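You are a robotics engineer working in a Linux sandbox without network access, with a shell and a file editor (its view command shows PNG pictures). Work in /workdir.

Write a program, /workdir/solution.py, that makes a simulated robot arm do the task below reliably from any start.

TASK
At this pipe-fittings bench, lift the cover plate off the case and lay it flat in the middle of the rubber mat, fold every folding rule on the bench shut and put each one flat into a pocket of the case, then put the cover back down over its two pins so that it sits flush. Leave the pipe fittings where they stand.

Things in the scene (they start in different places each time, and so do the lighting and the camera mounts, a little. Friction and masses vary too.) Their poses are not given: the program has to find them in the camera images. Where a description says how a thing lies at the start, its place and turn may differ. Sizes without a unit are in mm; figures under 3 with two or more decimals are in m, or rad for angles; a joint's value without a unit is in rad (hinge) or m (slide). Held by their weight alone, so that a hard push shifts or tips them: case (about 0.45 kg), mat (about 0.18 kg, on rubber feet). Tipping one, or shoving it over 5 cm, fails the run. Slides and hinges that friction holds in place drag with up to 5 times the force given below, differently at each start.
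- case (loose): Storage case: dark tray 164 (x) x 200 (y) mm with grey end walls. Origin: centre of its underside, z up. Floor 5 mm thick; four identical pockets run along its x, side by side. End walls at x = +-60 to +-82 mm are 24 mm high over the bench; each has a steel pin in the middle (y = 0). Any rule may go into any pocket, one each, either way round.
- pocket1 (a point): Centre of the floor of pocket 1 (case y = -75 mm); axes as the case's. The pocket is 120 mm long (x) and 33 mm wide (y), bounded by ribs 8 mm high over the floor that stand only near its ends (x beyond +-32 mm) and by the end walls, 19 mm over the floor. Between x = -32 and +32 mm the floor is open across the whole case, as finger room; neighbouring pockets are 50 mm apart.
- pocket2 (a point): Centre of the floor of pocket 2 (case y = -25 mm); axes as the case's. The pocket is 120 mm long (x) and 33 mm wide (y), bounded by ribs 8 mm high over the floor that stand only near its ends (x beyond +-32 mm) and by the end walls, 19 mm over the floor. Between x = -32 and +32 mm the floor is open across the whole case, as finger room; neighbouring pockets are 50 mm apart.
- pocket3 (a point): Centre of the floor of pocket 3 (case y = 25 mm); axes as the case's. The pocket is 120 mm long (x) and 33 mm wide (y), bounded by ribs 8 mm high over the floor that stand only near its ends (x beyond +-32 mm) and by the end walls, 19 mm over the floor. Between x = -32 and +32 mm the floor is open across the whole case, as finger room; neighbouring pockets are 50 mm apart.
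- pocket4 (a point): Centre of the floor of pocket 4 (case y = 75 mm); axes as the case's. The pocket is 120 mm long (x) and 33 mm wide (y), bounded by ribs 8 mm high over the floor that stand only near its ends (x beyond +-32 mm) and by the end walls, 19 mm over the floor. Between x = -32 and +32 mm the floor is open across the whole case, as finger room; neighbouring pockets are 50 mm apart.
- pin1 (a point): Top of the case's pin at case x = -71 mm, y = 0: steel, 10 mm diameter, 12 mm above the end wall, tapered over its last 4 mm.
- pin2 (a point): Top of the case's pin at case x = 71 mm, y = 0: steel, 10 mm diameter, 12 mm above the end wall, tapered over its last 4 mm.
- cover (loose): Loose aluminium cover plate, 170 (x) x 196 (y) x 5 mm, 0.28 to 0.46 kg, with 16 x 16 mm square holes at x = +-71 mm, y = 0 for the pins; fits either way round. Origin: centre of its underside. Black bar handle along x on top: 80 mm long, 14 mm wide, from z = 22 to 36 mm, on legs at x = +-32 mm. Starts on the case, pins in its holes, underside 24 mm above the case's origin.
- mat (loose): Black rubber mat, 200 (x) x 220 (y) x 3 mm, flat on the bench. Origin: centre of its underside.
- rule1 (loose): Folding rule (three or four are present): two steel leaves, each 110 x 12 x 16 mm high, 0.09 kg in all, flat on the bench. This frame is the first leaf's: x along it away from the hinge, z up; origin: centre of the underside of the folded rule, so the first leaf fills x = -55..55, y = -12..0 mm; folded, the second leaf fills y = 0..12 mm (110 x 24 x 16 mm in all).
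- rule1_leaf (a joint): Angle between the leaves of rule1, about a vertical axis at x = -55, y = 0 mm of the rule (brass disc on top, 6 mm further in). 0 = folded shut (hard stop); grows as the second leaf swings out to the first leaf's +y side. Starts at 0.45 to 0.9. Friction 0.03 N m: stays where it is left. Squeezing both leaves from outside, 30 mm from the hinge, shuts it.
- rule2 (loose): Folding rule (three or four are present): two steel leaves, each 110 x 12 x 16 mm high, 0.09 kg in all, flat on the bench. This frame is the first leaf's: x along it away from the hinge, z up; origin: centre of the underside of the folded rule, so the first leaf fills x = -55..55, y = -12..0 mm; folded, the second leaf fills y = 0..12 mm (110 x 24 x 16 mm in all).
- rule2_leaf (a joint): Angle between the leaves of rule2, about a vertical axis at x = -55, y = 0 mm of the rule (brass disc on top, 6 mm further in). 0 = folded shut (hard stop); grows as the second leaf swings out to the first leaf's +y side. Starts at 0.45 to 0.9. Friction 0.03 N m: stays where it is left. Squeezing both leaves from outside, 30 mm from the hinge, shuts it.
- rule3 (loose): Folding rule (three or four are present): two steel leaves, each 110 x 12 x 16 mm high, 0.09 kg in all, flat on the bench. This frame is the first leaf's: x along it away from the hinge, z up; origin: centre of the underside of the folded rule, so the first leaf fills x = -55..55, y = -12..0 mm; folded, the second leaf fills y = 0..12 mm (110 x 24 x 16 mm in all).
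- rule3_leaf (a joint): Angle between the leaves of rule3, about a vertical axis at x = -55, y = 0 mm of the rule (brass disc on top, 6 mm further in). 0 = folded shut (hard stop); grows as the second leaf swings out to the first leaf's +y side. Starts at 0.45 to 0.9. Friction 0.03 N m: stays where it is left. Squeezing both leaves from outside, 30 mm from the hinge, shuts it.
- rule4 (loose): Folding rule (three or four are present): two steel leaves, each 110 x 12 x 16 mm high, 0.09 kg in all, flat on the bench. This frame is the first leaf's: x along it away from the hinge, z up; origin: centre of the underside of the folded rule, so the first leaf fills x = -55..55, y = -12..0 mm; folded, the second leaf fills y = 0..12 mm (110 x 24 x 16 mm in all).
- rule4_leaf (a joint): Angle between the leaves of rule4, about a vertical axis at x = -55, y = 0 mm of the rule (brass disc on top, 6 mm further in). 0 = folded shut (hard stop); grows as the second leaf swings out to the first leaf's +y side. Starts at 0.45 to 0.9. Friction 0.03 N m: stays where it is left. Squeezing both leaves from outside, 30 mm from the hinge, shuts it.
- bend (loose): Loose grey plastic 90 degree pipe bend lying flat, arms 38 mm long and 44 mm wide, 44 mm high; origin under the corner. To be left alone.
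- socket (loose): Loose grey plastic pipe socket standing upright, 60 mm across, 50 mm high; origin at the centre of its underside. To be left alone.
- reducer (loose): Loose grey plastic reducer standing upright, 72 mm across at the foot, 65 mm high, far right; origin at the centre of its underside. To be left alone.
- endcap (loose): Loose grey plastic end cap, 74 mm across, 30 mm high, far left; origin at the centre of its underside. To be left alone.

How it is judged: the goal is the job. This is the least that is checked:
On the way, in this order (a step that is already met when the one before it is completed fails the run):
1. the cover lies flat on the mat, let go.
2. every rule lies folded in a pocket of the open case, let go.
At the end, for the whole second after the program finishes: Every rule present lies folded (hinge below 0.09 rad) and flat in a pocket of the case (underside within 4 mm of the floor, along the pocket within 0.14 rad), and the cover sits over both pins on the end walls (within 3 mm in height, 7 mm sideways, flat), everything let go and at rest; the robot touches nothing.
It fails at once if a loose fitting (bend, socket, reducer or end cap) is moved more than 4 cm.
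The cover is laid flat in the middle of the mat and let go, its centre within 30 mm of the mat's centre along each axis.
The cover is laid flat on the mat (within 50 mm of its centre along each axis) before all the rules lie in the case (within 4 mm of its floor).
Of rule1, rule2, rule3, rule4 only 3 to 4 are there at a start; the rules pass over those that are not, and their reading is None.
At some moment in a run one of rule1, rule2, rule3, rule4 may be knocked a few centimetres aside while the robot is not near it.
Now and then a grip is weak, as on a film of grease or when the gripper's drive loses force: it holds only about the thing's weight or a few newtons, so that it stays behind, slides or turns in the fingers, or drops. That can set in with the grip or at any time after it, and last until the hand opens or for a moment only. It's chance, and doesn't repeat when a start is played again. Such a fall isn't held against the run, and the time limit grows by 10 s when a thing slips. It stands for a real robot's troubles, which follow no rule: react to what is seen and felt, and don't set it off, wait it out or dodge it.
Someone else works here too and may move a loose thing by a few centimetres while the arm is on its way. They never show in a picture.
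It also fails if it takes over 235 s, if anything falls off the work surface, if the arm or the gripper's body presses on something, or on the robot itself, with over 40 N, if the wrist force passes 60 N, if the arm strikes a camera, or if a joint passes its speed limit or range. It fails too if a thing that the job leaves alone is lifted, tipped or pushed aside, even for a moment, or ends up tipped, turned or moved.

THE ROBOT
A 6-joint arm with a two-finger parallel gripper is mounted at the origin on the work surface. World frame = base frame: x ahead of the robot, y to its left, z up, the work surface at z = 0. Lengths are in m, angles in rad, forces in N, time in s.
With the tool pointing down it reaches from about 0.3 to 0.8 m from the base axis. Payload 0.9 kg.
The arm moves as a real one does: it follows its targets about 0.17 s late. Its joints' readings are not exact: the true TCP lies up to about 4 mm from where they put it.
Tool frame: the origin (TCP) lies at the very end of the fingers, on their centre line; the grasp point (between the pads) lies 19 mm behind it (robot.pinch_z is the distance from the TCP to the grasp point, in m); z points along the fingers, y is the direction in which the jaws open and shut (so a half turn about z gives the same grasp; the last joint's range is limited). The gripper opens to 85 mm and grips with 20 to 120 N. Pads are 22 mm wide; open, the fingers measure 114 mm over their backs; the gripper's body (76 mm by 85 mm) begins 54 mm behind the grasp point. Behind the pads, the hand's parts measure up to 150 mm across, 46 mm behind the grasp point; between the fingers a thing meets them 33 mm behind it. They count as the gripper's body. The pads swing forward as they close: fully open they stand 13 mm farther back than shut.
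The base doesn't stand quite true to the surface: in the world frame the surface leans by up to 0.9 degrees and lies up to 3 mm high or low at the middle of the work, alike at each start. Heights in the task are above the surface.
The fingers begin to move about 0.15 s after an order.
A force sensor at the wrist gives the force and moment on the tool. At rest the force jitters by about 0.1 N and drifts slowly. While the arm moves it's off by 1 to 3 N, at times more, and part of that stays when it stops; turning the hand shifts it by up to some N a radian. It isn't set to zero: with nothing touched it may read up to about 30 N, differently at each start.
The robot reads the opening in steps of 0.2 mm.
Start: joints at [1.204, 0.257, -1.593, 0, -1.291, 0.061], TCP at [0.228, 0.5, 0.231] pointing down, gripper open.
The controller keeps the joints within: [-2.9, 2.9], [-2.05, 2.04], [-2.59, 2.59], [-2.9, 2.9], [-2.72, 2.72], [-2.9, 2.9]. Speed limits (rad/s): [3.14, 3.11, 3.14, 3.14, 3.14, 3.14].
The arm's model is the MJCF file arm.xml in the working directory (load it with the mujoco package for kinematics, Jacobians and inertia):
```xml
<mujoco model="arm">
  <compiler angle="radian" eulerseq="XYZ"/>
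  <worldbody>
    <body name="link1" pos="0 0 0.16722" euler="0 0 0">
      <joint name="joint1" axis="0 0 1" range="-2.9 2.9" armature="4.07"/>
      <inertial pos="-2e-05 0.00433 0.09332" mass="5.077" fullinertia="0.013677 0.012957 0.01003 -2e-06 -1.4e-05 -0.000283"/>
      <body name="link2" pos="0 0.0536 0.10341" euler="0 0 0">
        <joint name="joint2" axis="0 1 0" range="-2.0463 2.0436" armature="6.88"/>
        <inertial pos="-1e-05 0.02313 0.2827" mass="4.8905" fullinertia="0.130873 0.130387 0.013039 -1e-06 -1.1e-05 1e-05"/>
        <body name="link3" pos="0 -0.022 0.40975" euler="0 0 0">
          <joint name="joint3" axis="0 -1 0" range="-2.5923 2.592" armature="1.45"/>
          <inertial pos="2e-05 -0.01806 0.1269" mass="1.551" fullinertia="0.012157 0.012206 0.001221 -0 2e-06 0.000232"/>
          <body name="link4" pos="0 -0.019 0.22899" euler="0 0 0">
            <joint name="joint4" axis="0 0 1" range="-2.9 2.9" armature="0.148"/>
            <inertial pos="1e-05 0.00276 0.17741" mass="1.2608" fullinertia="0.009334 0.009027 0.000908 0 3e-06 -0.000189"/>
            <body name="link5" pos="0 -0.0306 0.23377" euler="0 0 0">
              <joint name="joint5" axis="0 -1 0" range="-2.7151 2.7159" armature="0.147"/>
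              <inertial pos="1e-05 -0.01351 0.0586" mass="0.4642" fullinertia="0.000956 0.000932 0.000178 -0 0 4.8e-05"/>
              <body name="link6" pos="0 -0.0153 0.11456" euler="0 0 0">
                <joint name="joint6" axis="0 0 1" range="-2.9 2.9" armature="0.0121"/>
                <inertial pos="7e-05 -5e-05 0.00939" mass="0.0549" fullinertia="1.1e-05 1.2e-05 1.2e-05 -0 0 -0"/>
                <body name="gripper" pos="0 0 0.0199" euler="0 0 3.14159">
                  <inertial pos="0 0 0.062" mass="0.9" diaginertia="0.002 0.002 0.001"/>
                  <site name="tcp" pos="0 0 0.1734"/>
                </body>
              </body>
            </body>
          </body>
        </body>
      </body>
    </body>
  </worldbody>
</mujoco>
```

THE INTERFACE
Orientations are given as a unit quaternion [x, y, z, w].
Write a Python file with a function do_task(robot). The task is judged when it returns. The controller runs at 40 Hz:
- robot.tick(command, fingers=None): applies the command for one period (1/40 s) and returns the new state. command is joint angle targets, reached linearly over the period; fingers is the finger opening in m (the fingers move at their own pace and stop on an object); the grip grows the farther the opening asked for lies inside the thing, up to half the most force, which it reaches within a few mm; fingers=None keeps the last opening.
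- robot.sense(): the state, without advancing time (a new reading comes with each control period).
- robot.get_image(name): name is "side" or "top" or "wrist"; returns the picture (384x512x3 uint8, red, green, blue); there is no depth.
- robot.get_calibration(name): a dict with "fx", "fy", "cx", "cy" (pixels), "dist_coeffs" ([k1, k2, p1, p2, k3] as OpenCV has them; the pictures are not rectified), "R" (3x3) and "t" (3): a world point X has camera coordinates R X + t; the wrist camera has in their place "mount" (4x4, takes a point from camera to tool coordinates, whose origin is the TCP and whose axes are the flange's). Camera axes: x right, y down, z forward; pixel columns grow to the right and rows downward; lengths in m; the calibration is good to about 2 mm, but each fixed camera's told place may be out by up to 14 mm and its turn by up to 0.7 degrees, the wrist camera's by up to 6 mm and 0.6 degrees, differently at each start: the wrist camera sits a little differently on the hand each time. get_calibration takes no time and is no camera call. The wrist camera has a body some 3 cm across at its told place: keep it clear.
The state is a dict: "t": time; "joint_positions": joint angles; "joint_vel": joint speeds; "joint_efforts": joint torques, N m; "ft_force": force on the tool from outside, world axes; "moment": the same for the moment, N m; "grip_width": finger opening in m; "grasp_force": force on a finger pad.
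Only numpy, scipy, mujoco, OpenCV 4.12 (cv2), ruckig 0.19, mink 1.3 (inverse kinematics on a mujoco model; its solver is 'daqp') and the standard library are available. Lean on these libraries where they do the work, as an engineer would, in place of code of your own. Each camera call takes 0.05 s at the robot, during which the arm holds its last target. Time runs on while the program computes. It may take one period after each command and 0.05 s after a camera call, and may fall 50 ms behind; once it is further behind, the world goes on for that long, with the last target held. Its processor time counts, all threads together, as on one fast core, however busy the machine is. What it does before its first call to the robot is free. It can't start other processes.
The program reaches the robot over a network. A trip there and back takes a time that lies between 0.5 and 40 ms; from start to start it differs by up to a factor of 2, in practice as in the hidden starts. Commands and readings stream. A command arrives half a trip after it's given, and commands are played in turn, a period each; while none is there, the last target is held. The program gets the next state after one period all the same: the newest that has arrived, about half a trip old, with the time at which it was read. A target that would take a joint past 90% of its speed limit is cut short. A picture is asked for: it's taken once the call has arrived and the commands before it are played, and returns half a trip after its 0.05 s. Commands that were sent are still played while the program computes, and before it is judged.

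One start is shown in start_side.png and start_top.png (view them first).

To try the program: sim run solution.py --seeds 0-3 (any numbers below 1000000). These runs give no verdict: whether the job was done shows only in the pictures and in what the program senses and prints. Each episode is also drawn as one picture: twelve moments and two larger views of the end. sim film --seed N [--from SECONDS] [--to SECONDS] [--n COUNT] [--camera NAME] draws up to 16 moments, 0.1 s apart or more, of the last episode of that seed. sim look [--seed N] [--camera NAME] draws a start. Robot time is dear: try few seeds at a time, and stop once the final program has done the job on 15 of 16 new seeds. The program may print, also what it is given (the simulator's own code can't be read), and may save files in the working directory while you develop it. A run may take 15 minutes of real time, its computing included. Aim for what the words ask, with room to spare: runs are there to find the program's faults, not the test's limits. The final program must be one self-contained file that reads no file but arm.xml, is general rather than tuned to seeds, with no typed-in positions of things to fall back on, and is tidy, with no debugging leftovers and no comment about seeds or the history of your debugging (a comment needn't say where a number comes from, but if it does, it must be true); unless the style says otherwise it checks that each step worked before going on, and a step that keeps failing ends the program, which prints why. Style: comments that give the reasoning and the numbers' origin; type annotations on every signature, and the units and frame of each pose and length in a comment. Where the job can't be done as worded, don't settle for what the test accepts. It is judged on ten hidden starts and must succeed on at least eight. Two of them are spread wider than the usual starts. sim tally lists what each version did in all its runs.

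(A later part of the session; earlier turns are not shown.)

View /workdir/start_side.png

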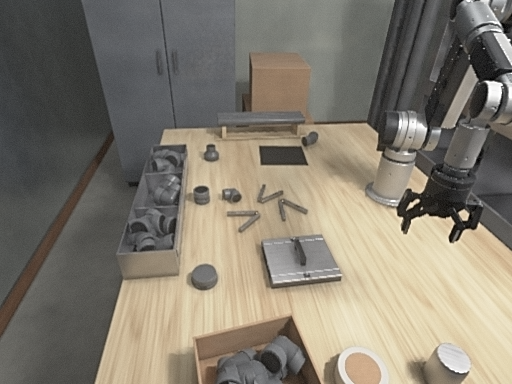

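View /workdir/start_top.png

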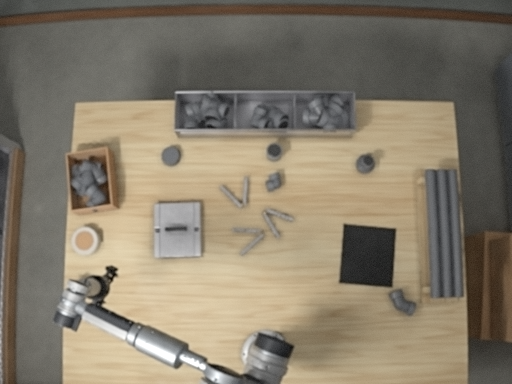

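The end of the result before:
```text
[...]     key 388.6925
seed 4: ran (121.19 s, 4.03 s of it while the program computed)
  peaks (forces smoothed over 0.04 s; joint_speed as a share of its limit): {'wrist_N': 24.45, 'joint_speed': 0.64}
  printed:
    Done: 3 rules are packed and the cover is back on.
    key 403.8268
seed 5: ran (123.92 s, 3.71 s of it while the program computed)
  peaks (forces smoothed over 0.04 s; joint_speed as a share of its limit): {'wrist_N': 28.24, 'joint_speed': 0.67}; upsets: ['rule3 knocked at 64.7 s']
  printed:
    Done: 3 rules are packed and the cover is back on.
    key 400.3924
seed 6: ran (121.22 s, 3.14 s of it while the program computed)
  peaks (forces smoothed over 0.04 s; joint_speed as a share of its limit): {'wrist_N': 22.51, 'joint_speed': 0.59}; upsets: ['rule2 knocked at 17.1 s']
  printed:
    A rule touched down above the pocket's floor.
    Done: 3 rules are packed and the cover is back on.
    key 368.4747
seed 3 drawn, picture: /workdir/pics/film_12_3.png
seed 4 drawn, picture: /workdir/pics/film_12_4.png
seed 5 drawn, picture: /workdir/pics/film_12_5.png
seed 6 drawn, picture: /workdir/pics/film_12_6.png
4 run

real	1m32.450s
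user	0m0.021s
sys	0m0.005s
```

```bash
cd /workdir; cat > odd.sh <<'EOF'
for k in "$@"; do echo "== $k"; grep -E "None *$|None q|!!|False *$|survey|choose_grasp.*, 0.00[0-9]*\) *$" d/$k.log | grep -v pocket_of| cut -c1-260; python - $k <<'E'
import sys,re
for l in open(f'd/{sys.argv[1]}.log'):
    m=re.findall(r'(\d+)/(\d+)',l)
    if m and min(int(a)/int(b) for a,b in m)<.75: print('LOW',l[:200].strip())
E
done
EOF
sh odd.sh 388.6925 403.8268 400.3924 368.4747; sed -n '18,200p' d/368.4747.log | cut -c1-200
```

View /workdir/pics/film_12_6.png

```text
== 388.6925
17.5 fit_slab (v5, mat, [566.4 -300.5 -1.3 y85.0 t0.000,0.000], ~) -> None 
29.4 survey  -> (R([610.7 246.0 1.1 y-162.0 t0.000,0.000] a0.63), R([625.1 -138.4 1.1 y-93.0 t0.000,0.000] a0.73), R([636.7 95.0 1.1 y-157.5 t0.000,0.000] a0.58), R([466.6 14.1 1.1 y-135.0 t0.000,0.000] a0.73)) 
69.0 fit_rule (v26, R([637.5 96.6 1.7 y-156.5 t0.017,0.011] a0.58), ~) -> None 
71.8 fit_rule (v28, R([637.7 96.9 2.1 y-156.6 t0.008,0.003] a0.58), ~) -> None 
LOW 32.5 fit_rule (v14, R([612.6 246.7 1.7 y-162.4 t-0.002,-0.005] a0.63), ~) -> R([612.6 247.0 1.9 y-162.4 t-0.003,0.010] a0.63) q 61/75 13/18 28/29
LOW 93.3 fit_rule (v36, R([626.8 -134.4 4.6 y-92.3 t-0.004,0.006] a0.70), ~) -> R([627.5 -133.9 4.3 y-92.0 t0.007,0.004] a0.70) q 72/75 12/18 28/28
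== 403.8268
17.1 fit_slab (v5, mat, [503.4 383.2 3.1 y85.0 t0.000,0.000], ~) -> None 
28.0 survey  -> (R([551.0 101.5 1.2 y-153.0 t0.000,0.000] a0.63), R([598.2 -100.3 1.2 y-61.5 t0.000,0.000] a0.89), R([463.2 -97.7 1.2 y55.5 t0.000,0.000] a0.58), R([384.3 -283.9 1.2 y-12.0 t0.000,0.000] a0.00)) 
29.8 fit_rule (v12, R([361.5 -316.5 1.2 y-82.5 t0.000,0.000] a0.26), ~) -> None 
29.8 fit_rule (v12, R([384.3 -283.9 1.2 y-12.0 t0.000,0.000] a0.00), ~) -> None 
30.7 fit_rule (v13, R([384.3 -283.9 1.2 y-12.0 t0.000,0.000] a0.00), ~) -> None 
31.7 fit_rule (v14, R([384.3 -283.9 1.2 y-12.0 t0.000,0.000] a0.00), ~) -> None 
31.7 pack  -> False 
91.4 survey  -> (R([378.8 -302.2 1.3 y-28.5 t0.000,0.000] a0.79), R([314.2 -379.6 1.3 y24.0 t0.000,0.000] a0.00), R([798.9 219.9 1.3 y87.0 t0.000,0.000] a0.00)) 
93.8 fit_rule (v36, R([248.1 -436.6 1.3 y163.5 t0.000,0.000] a0.05), ~) -> None 
93.9 fit_rule (v36, R([378.8 -302.2 1.3 y-28.5 t0.000,0.000] a0.79), ~) -> None 
94.9 fit_rule (v37, R([378.8 -302.2 1.3 y-28.5 t0.000,0.000] a0.79), ~) -> None 
95.8 fit_rule (v38, R([378.8 -302.2 1.3 y-28.5 t0.000,0.000] a0.79), ~) -> None 
95.8 pack  -> False 
97.6 fit_rule (v39, R([314.2 -379.6 1.3 y24.0 t0.000,0.000] a0.00), ~) -> None 
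98.6 fit_rule (v40, R([314.2 -379.6 1.3 y24.0 t0.000,0.000] a0.00), ~) -> None 
99.5 fit_rule (v41, R([314.2 -379.6 1.3 y24.0 t0.000,0.000] a0.00), ~) -> None 
99.5 pack  -> False 
102.3 fit_rule (v42, R([706.6 157.7 1.3 y49.5 t0.000,0.000] a0.05), ~) -> None 
102.3 fit_rule (v42, R([811.2 108.8 1.3 y85.5 t0.000,0.000] a0.16), ~) -> None 
102.4 fit_rule (v42, R([798.9 219.9 1.3 y87.0 t0.000,0.000] a0.00), ~) -> None 
103.4 fit_rule (v43, R([699.2 162.4 1.3 y54.0 t0.000,0.000] a0.31), ~) -> None 
103.4 fit_rule (v43, R([819.9 93.6 1.3 y-108.0 t0.000,0.000] a0.10), ~) -> None 
103.4 fit_rule (v43, R([798.9 219.9 1.3 y87.0 t0.000,0.000] a0.00), ~) -> None 
104.4 fit_rule (v44, R([699.2 162.4 1.3 y54.0 t0.000,0.000] a0.31), ~) -> None 
104.4 fit_rule (v44, R([702.2 329.7 1.3 y174.0 t0.000,0.000] a0.00), ~) -> None 
104.5 fit_rule (v44, R([798.9 219.9 1.3 y87.0 t0.000,0.000] a0.00), ~) -> None 
104.5 pack  -> False 
LOW 62.3 fit_slab (v25, case, [433.3 -354.9 3.8 y81.2 t0.000,0.000], ~) -> [435.1 -355.7 -0.6 y81.2 t0.006,-0.008] q 7/11 84/101
== 400.3924
16.4 fit_slab (v5, mat, [470.0 -334.4 -0.5 y79.0 t0.000,0.000], ~) -> None 
27.6 survey  -> (R([655.4 -169.6 1.2 y46.5 t0.000,0.000] a0.68), R([399.8 177.3 1.2 y-28.5 t0.000,0.000] a0.58), R([504.1 102.7 1.2 y148.5 t0.000,0.000] a0.79), R([264.6 -138.4 1.2 y-93.0 t0.000,0.000] a0.00)) 
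47.4 fit_rule (v18, R([510.0 100.7 1.2 y147.0 t0.000,0.000] a0.73), ~) -> None 
85.3 fit_rule (v30, R([264.6 -138.4 1.2 y-93.0 t0.000,0.000] a0.00), ~) -> None 
86.3 fit_rule (v31, R([264.6 -138.4 1.2 y-93.0 t0.000,0.000] a0.00), ~) -> None 
87.2 fit_rule (v32, R([264.6 -138.4 1.2 y-93.0 t0.000,0.000] a0.00), ~) -> None 
87.2 pack  -> False 
92.0 survey  -> (R([264.6 -138.4 1.3 y-93.0 t0.000,0.000] a0.00), R([556.9 449.1 1.3 y-3.0 t0.000,0.000] a0.00), R([266.2 344.8 1.3 y-84.0 t0.000,0.000] a0.00), R([301.9 104.4 1.3 y87.0 t0.000,0.000] a0.00)) 
93.7 fit_slab (v36, case, [507.1 380.2 -0.2 y85.1 t0.000,0.000], ~) -> None 
93.7 fit_rule (v36, R([556.9 449.1 1.3 y-3.0 t0.000,0.000] a0.00), ~) -> None 
94.7 fit_rule (v37, R([527.4 512.8 1.3 y127.5 t0.000,0.000] a0.05), ~) -> None 
94.7 fit_rule (v37, R([556.9 449.1 1.3 y-3.0 t0.000,0.000] a0.00), ~) -> None 
95.6 fit_slab (v38, case, [506.3 379.5 -0.2 y85.1 t0.000,0.000], ~) -> None 
95.6 fit_rule (v38, R([556.9 449.1 1.3 y-3.0 t0.000,0.000] a0.00), ~) -> None 
95.6 pack  -> False 
97.7 fit_rule (v39, R([266.2 344.8 1.3 y-84.0 t0.000,0.000] a0.00), ~) -> None 
98.5 fit_rule (v40, R([266.2 344.8 1.3 y-84.0 t0.000,0.000] a0.00), ~) -> None 
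99.4 fit_rule (v41, R([266.2 344.8 1.3 y-84.0 t0.000,0.000] a0.00), ~) -> None 
99.4 pack  -> False 
100.8 fit_rule (v42, R([301.9 104.4 1.3 y87.0 t0.000,0.000] a0.00), ~) -> None 
101.7 fit_rule (v43, R([301.9 104.4 1.3 y87.0 t0.000,0.000] a0.00), ~) -> None 
102.6 fit_rule (v44, R([301.9 104.4 1.3 y87.0 t0.000,0.000] a0.00), ~) -> None 
102.6 pack  -> False 
104.1 fit_rule (v45, R([264.6 -138.4 1.3 y-93.0 t0.000,0.000] a0.00), ~) -> None 
105.1 fit_rule (v46, R([264.6 -138.4 1.3 y-93.0 t0.000,0.000] a0.00), ~) -> None 
106.0 fit_rule (v47, R([264.6 -138.4 1.3 y-93.0 t0.000,0.000] a0.00), ~) -> None 
106.0 pack  -> False 
LOW 40.1 fit_rule (v16, R([579.5 374.0 78.0 y-94.8 t0.024,0.000] a0.00), ~) -> R([579.9 372.5 79.0 y-95.0 t0.063,0.002] a-0.02) q 22/24 22/32 24/32
LOW 77.3 fit_slab (v28, case, [504.0 383.3 -0.4 y85.2 t0.000,0.000], ~) -> [504.6 381.9 -1.2 y85.1 t0.000,-0.012] q 6/9 98/100
== 368.4747
29.8 survey  -> (R([513.3 66.4 1.6 y-115.5 t0.000,0.000] a0.68), R([699.3 139.3 1.6 y111.0 t0.000,0.000] a0.52), R([585.3 -76.7 1.6 y130.5 t0.000,0.000] a0.58), R([798.9 216.4 1.6 y87.0 t0.000,0.000] a0.00)) 
93.3 fit_rule (v31, R([818.1 299.0 1.6 y82.5 t0.000,0.000] a0.05), ~) -> None 
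93.3 fit_rule (v31, R([798.9 216.4 1.6 y87.0 t0.000,0.000] a0.00), ~) -> None 
94.2 fit_rule (v32, R([798.9 216.4 1.6 y87.0 t0.000,0.000] a0.00), ~) -> None 
95.2 fit_rule (v33, R([798.9 216.4 1.6 y87.0 t0.000,0.000] a0.00), ~) -> None 
95.2 pack  -> False 
100.1 survey  -> (R([798.9 216.4 1.6 y87.0 t0.000,0.000] a0.00)) 
102.3 fit_rule (v37, R([813.2 105.3 1.6 y85.5 t0.000,0.000] a0.26), ~) -> None 
102.3 fit_rule (v37, R([798.9 216.4 1.6 y87.0 t0.000,0.000] a0.00), ~) -> None 
103.3 fit_rule (v38, R([798.9 216.4 1.6 y87.0 t0.000,0.000] a0.00), ~) -> None 
104.3 fit_rule (v39, R([798.9 216.4 1.6 y87.0 t0.000,0.000] a0.00), ~) -> None 
104.3 pack  -> False 
22.3 lower (, 0.0102) -> True goal [590.7 360.6  16.5] err [ 0.4  0.3 -0.1]
22.9 fingers (, 0.0450) -> 0.0449 gf 0
24.5 fit_slab (v7, cover, [593.0 360.2 4.2 y-93.5 t-0.000,0.000], ~) -> [591.9 359.8 5.0 y-93.8 t0.008,0.011] q 110/110 126/126
24.7 fit_slab (v8, mat, [589.6 359.9 -1.0 y86.5 t0.000,0.000], ~) -> [590.3 360.5 -0.1 y86.4 t-0.010,-0.011] q 83/83 102/102
24.7 cover_is_on  -> True 
29.8 survey  -> (R([513.3 66.4 1.6 y-115.5 t0.000,0.000] a0.68), R([699.3 139.3 1.6 y111.0 t0.000,0.000] a0.52), R([585.3 -76.7 1.6 y130.5 t0.000,0.000] a0.58), R([798.9 216.4 1.6 y87.0 t0.000,0.000] 
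31.6 fit_rule (v12, R([585.4 -72.8 1.6 y133.5 t0.000,0.000] a0.58), ~) -> R([585.4 -74.3 3.2 y131.8 t-0.021,-0.007] a0.57) q 98/98 32/32 32/32
31.6 pocket_of  -> None 
31.6 pocket_of  -> None 
31.6 choose_grasp  -> (0.0300, 0.0631, 0.0120) 
32.9 fit_rule (v13, R([585.4 -74.3 3.2 y131.8 t-0.021,-0.007] a0.57), ~) -> R([585.2 -74.0 2.4 y132.0 t-0.009,-0.005] a0.58) q 73/75 18/18 31/31
34.4 lower (, 0.0066, 0.0150) -> False goal [601.9 -92.5   6.6] err [-0.1 -0.4  0.1]
34.9 fingers (, 0.0225) -> 0.0230 gf 27
35.3 fingers (, 0.0380) -> 0.0380 gf 0
36.7 fit_rule (v14, R([588.4 -77.1 2.4 y132.0 t0.000,0.000] a0.00), ~) -> R([588.2 -78.2 3.6 y131.9 t-0.024,-0.001] a-0.00) q 54/54 32/32 32/32
36.7 pocket_of  -> None 
36.7 pocket_of  -> None 
36.7 choose_grasp  -> (0.0550, 0.0380, 0.0120) 
38.0 fit_rule (v15, R([588.2 -78.2 3.6 y131.9 t-0.024,-0.001] a-0.00), ~) -> R([588.4 -77.7 2.8 y131.8 t-0.012,-0.005] a-0.01) q 54/54 32/32 32/32
39.8 lower (, 0.0068, 0.0150) -> False goal [588.3 -77.7   6.8] err [-0.1 -0.3  0.2]
40.2 fingers (, 0.0000) -> 0.0215 gf 61
40.2 centred  -> [-0.1 0.0 4.3 y-180.0 t0.012,0.000] 
42.3 fit_rule (v16, R([527.9 -360.3 77.6 y87.6 t-0.012,-0.000] a0.00), ~) -> R([527.7 -360.0 77.1 y87.3 t-0.003,-0.003] a-0.00) q 22/22 18/18 32/32
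42.4 fit_slab (v16, case, [451.5 -359.0 3.3 y87.5 t0.000,0.000], ~) -> [453.2 -357.5 0.4 y87.6 t0.027,0.005] q 6/6 98/107
45.2 lower (, 0.0079) -> True goal [ 528.3 -361.3   13.8] err [-0.1 -0.2 -0. ]
46.2 fit_rule (v17, R([527.7 -360.0 75.6 y87.3 t-0.002,-0.002] a0.00), ~) -> R([527.8 -360.1 75.7 y87.3 t-0.004,-0.004] a-0.01) q 22/22 18/18 32/32
46.3 fit_slab (v17, case, [452.2 -358.5 0.4 y87.6 t0.000,0.000], ~) -> [452.3 -358.1 2.6 y88.0 t0.014,0.006] q 6/6 101/103
49.4 lower (, 0.0100) -> True goal [ 527.4 -361.2   13.7] err [ 0.  -0.1 -0. ]
49.8 fingers (, 0.0320) -> 0.0321 gf 0
50.6 let_go_of_rule (, [-0.4 0.1 4.8 y-179.6 t0.004,0.005]) -> R([527.3 -360.8 8.9 y88.0 t0.000,0.000] a0.00) 
51.8 fit_slab (v18, case, [451.3 -359.1 2.6 y88.0 t0.000,0.000], ~) -> [452.9 -357.8 1.8 y87.5 t0.009,-0.005] q 18/18 158/162
51.9 fit_rule (v18, R([527.3 -359.8 8.9 y90.0 t0.000,0.000] a0.00), ~) -> R([526.7 -361.7 10.9 y88.3 t-0.022,-0.007] a0.01) q 54/54 32/32 32/32
51.9 pocket_of  -> -0.0750 
51.9 pocket_of  -> -0.0750 
51.9 pack  -> True 
54.0 fit_rule (v19, R([513.0 68.1 1.6 y-114.0 t0.000,0.000] a0.63), ~) -> R([512.8 66.7 3.1 y-114.2 t0.031,0.020] a0.64) q 98/98 32/32 32/32
54.0 pocket_of  -> None 
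54.0 pocket_of  -> None 
54.0 choose_grasp  -> (0.0300, 0.0663, 0.0120) 
55.4 fit_rule (v20, R([512.8 66.7 3.1 y-114.2 t0.031,0.020] a0.64), ~) -> R([513.3 67.6 1.6 y-114.1 t0.009,0.022] a0.65) q 95/98 29/32 32/32
57.0 lower (, 0.0054, 0.0150) -> False goal [523.4  90.5   5.4] err [0.  0.  0.2]
57.6 fingers (, 0.0225) -> 0.0230 gf 26
58.0 fingers (, 0.0380) -> 0.0380 gf 0
59.4 fit_rule (v21, R([514.9 71.3 1.6 y-114.0 t0.000,0.000] a0.00), ~) -> R([515.8 72.7 1.1 y-114.0 t-0.011,0.009] a-0.00) q 53/54 29/32 32/32
59.4 pocket_of  -> None 
59.4 pocket_of  -> None 
59.4 choose_grasp  -> (0.0550, 0.0380, 0.0120) 
60.7 fit_rule (v22, R([515.8 72.7 1.1 y-114.0 t-0.011,0.009] a-0.00), ~) -> R([515.7 72.8 0.9 y-113.9 t-0.004,0.012] a-0.00) q 51/54 30/32 32/32
62.4 lower (, 0.0049, 0.0150) -> False goal [515.6  72.8   4.9] err [-0.1 -0.   0.2]
62.8 fingers (, 0.0000) -> 0.0215 gf 60
62.8 centred  -> [0.2 0.0 4.3 y0.0 t0.004,0.000] 
65.4 fit_rule (v23, R([478.2 -358.5 76.3 y-92.5 t-0.003,0.000] a0.00), ~) -> R([478.4 -358.1 76.0 y-92.8 t-0.007,0.008] a-0.01) q 22/22 14/14 32/32
65.4 fit_slab (v23, case, [445.9 -358.8 1.8 y87.5 t0.000,0.000], ~) -> [453.1 -358.4 2.7 y87.6 t-0.000,0.002] q 16/17 103/110
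68.6 lower (, 0.0102) -> True goal [ 477.9 -359.7   13. ] err [ 0. -0. -0.]
69.0 fingers (, 0.0320) -> 0.0321 gf 0
69.8 let_go_of_rule (, [-0.3 -0.2 4.6 y0.3 t0.007,-0.008]) -> R([478.1 -359.5 8.4 y-92.4 t-0.000,0.000] a0.00) 
71.0 fit_slab (v24, case, [449.1 -356.4 2.7 y87.6 t0.000,0.000], ~) -> [452.8 -358.0 2.6 y87.6 t-0.002,-0.001] q 18/18 147/154
71.1 fit_rule (v24, R([477.3 -362.4 8.4 y-93.0 t0.000,0.000] a0.00), ~) -> R([477.5 -360.3 9.6 y-92.1 t0.014,0.009] a0.00) q 54/54 32/32 32/32
71.1 pocket_of  -> -0.0250 
71.1 pocket_of  -> -0.0250 
71.1 pack  -> True 
73.4 fit_rule (v25, R([700.9 139.2 1.6 y109.5 t0.000,0.000] a0.47), ~) -> R([700.7 139.1 4.5 y109.8 t-0.031,-0.011] a0.49) q 96/96 32/32 32/32
73.4 pocket_of  -> None 
73.4 pocket_of  -> None 
73.4 choose_grasp  -> (0.0300, 0.0590, 0.0120) 
74.8 fit_rule (v26, R([700.7 139.1 4.5 y109.8 t-0.031,-0.011] a0.49), ~) -> R([701.2 138.1 5.0 y109.6 t-0.031,-0.012] a0.48) q 74/77 18/18 32/32
76.3 lower (, 0.0097, 0.0150) -> False goal [709.5 114.7   9.7] err [-0.  -0.   0.2]
76.9 fingers (, 0.0225) -> 0.0230 gf 25
77.3 fingers (, 0.0380) -> 0.0380 gf 0
78.8 fit_rule (v27, R([702.2 136.4 5.0 y108.0 t0.000,0.000] a0.00), ~) -> R([701.8 135.6 4.3 y109.8 t-0.024,0.004] a0.00) q 53/54 32/32 32/32
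78.8 pocket_of  -> None 
78.8 pocket_of  -> None 
78.8 choose_grasp  -> (0.0550, 0.0382, 0.0120) 
80.1 fit_rule (v28, R([701.8 135.6 4.3 y109.8 t-0.024,0.004] a0.00), ~) -> R([701.7 136.4 2.9 y109.7 t-0.010,0.002] a0.01) q 54/54 32/32 32/32
81.9 lower (, 0.0069, 0.0150) -> False goal [701.7 136.5   6.9] err [-0.1 -0.   0.1]
82.3 fingers (, 0.0000) -> 0.0213 gf 61
82.3 centred  -> [-0.0 0.0 4.4 y-180.0 t0.010,0.000] 
85.1 fit_rule (v29, R([428.3 -356.3 77.1 y87.7 t-0.010,-0.000] a0.00), ~) -> R([428.0 -356.1 76.7 y87.4 t-0.003,-0.004] a-0.00) q 21/22 18/18 32/32
85.2 fit_slab (v29, case, [454.8 -359.0 2.6 y87.6 t0.000,0.000], ~) -> [452.2 -357.6 1.5 y87.6 t0.008,-0.004] q 6/8 95/102
88.2 lower (, 0.0092) -> True goal [ 427.4 -356.8   12.8] err [ 0. -0.  0.]
88.6 fingers (, 0.0320) -> 0.0321 gf 0
89.4 let_go_of_rule (, [-0.2 0.3 4.8 y-179.7 t0.003,0.004]) -> R([427.2 -356.6 8.0 y87.6 t0.000,0.000] a0.00) 
90.7 fit_slab (v30, case, [454.2 -358.6 1.5 y87.6 t0.000,0.000], ~) -> [452.8 -358.1 3.2 y87.6 t-0.006,-0.002] q 14/17 142/147
90.7 fit_rule (v30, R([427.2 -353.6 8.0 y90.0 t0.000,0.000] a0.00), ~) -> R([426.6 -357.3 9.9 y87.8 t-0.022,-0.001] a0.01) q 54/54 32/32 32/32
90.7 pocket_of  -> 0.0250 
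90.7 pocket_of  -> 0.0250 
90.7 pack  -> True 
93.3 fit_rule (v31, R([818.1 299.0 1.6 y82.5 t0.000,0.000] a0.05), ~) -> None 
93.3 fit_rule (v31, R([798.9 216.4 1.6 y87.0 t0.000,0.000] a0.00), ~) -> None 
94.2 fit_rule (v32, R([798.9 216.4 1.6 y87.0 t0.000,0.000] a0.00), ~) -> None 
95.2 fit_rule (v33, R([798.9 216.4 1.6 y87.0 t0.000,0.000] a0.00), ~) -> None 
95.2 pack  -> False 
100.1 survey  -> (R([798.9 216.4 1.6 y87.0 t0.000,0.000] a0.00)) 
102.3 fit_rule (v37, R([813.2 105.3 1.6 y85.5 t0.000,0.000] a0.26), ~) -> None 
102.3 fit_rule (v37, R([798.9 216.4 1.6 y87.0 t0.000,0.000] a0.00), ~) -> None 
103.3 fit_rule (v38, R([798.9 216.4 1.6 y87.0 t0.000,0.000] a0.00), ~) -> None 
104.3 fit_rule (v39, R([798.9 216.4 1.6 y87.0 t0.000,0.000] a0.00), ~) -> None 
104.3 pack  -> False 
105.9 fit_slab (v40, cover, [590.9 358.8 5.0 y-93.8 t-0.000,0.000], ~) -> [591.7 359.9 4.9 y-93.8 t0.007,0.012] q 110/110 126/126
107.3 fit_slab (v41, cover, [591.7 359.9 4.9 y-93.8 t0.007,0.012], ~) -> [591.5 360.3 4.3 y-93.7 t0.010,0.012] q 98/98 97/98
108.6 lower (, 0.0163, 0.0400) -> False goal [591.1 360.6  16.3] err [ 0.1 -0.5  0.4]
109.1 fingers (, 0.0000) -> 0.0129 gf 62
109.1 centred  -> [-0.0 -0.0 12.4 y180.0 t-0.010,0.000] 
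109.1 pick_cover  -> [-0.0 -0.0 12.4 y180.0 t-0.010,0.000] 
114.3 fit_slab (v42, cover, [453.5 -340.0 77.7 y87.7 t0.010,-0.000], ~) -> [453.0 -340.2 77.4 y87.6 t0.014,0.007] q 60/60 57/62
114.3 fit_slab (v42, case, [451.8 -359.1 3.2 y87.6 t0.000,0.000], ~) -> [452.8 -357.9 3.7 y87.8 t0.000,-0.000] q 6/6 44/50
114.3 sight_past_cover  -> ([452.8 -357.9 3.7 y87.8 t0.000,-0.000], [0.2 0.5 12.6 y-180.0 t-0.015,-0.008]) 
117.4 lower (, 0.0363) -> True goal [ 453.3 -357.7   40.2] err [ 0.5 -0.6 -0. ]
118.0 fingers (, 0.0450) -> 0.0449 gf 0
119.6 fit_slab (v43, cover, [452.3 -359.5 27.5 y87.8 t0.000,0.000], ~) -> [453.2 -359.3 27.9 y87.7 t-0.012,-0.008] q 111/111 124/126
119.6 cover_is_on  -> True
```

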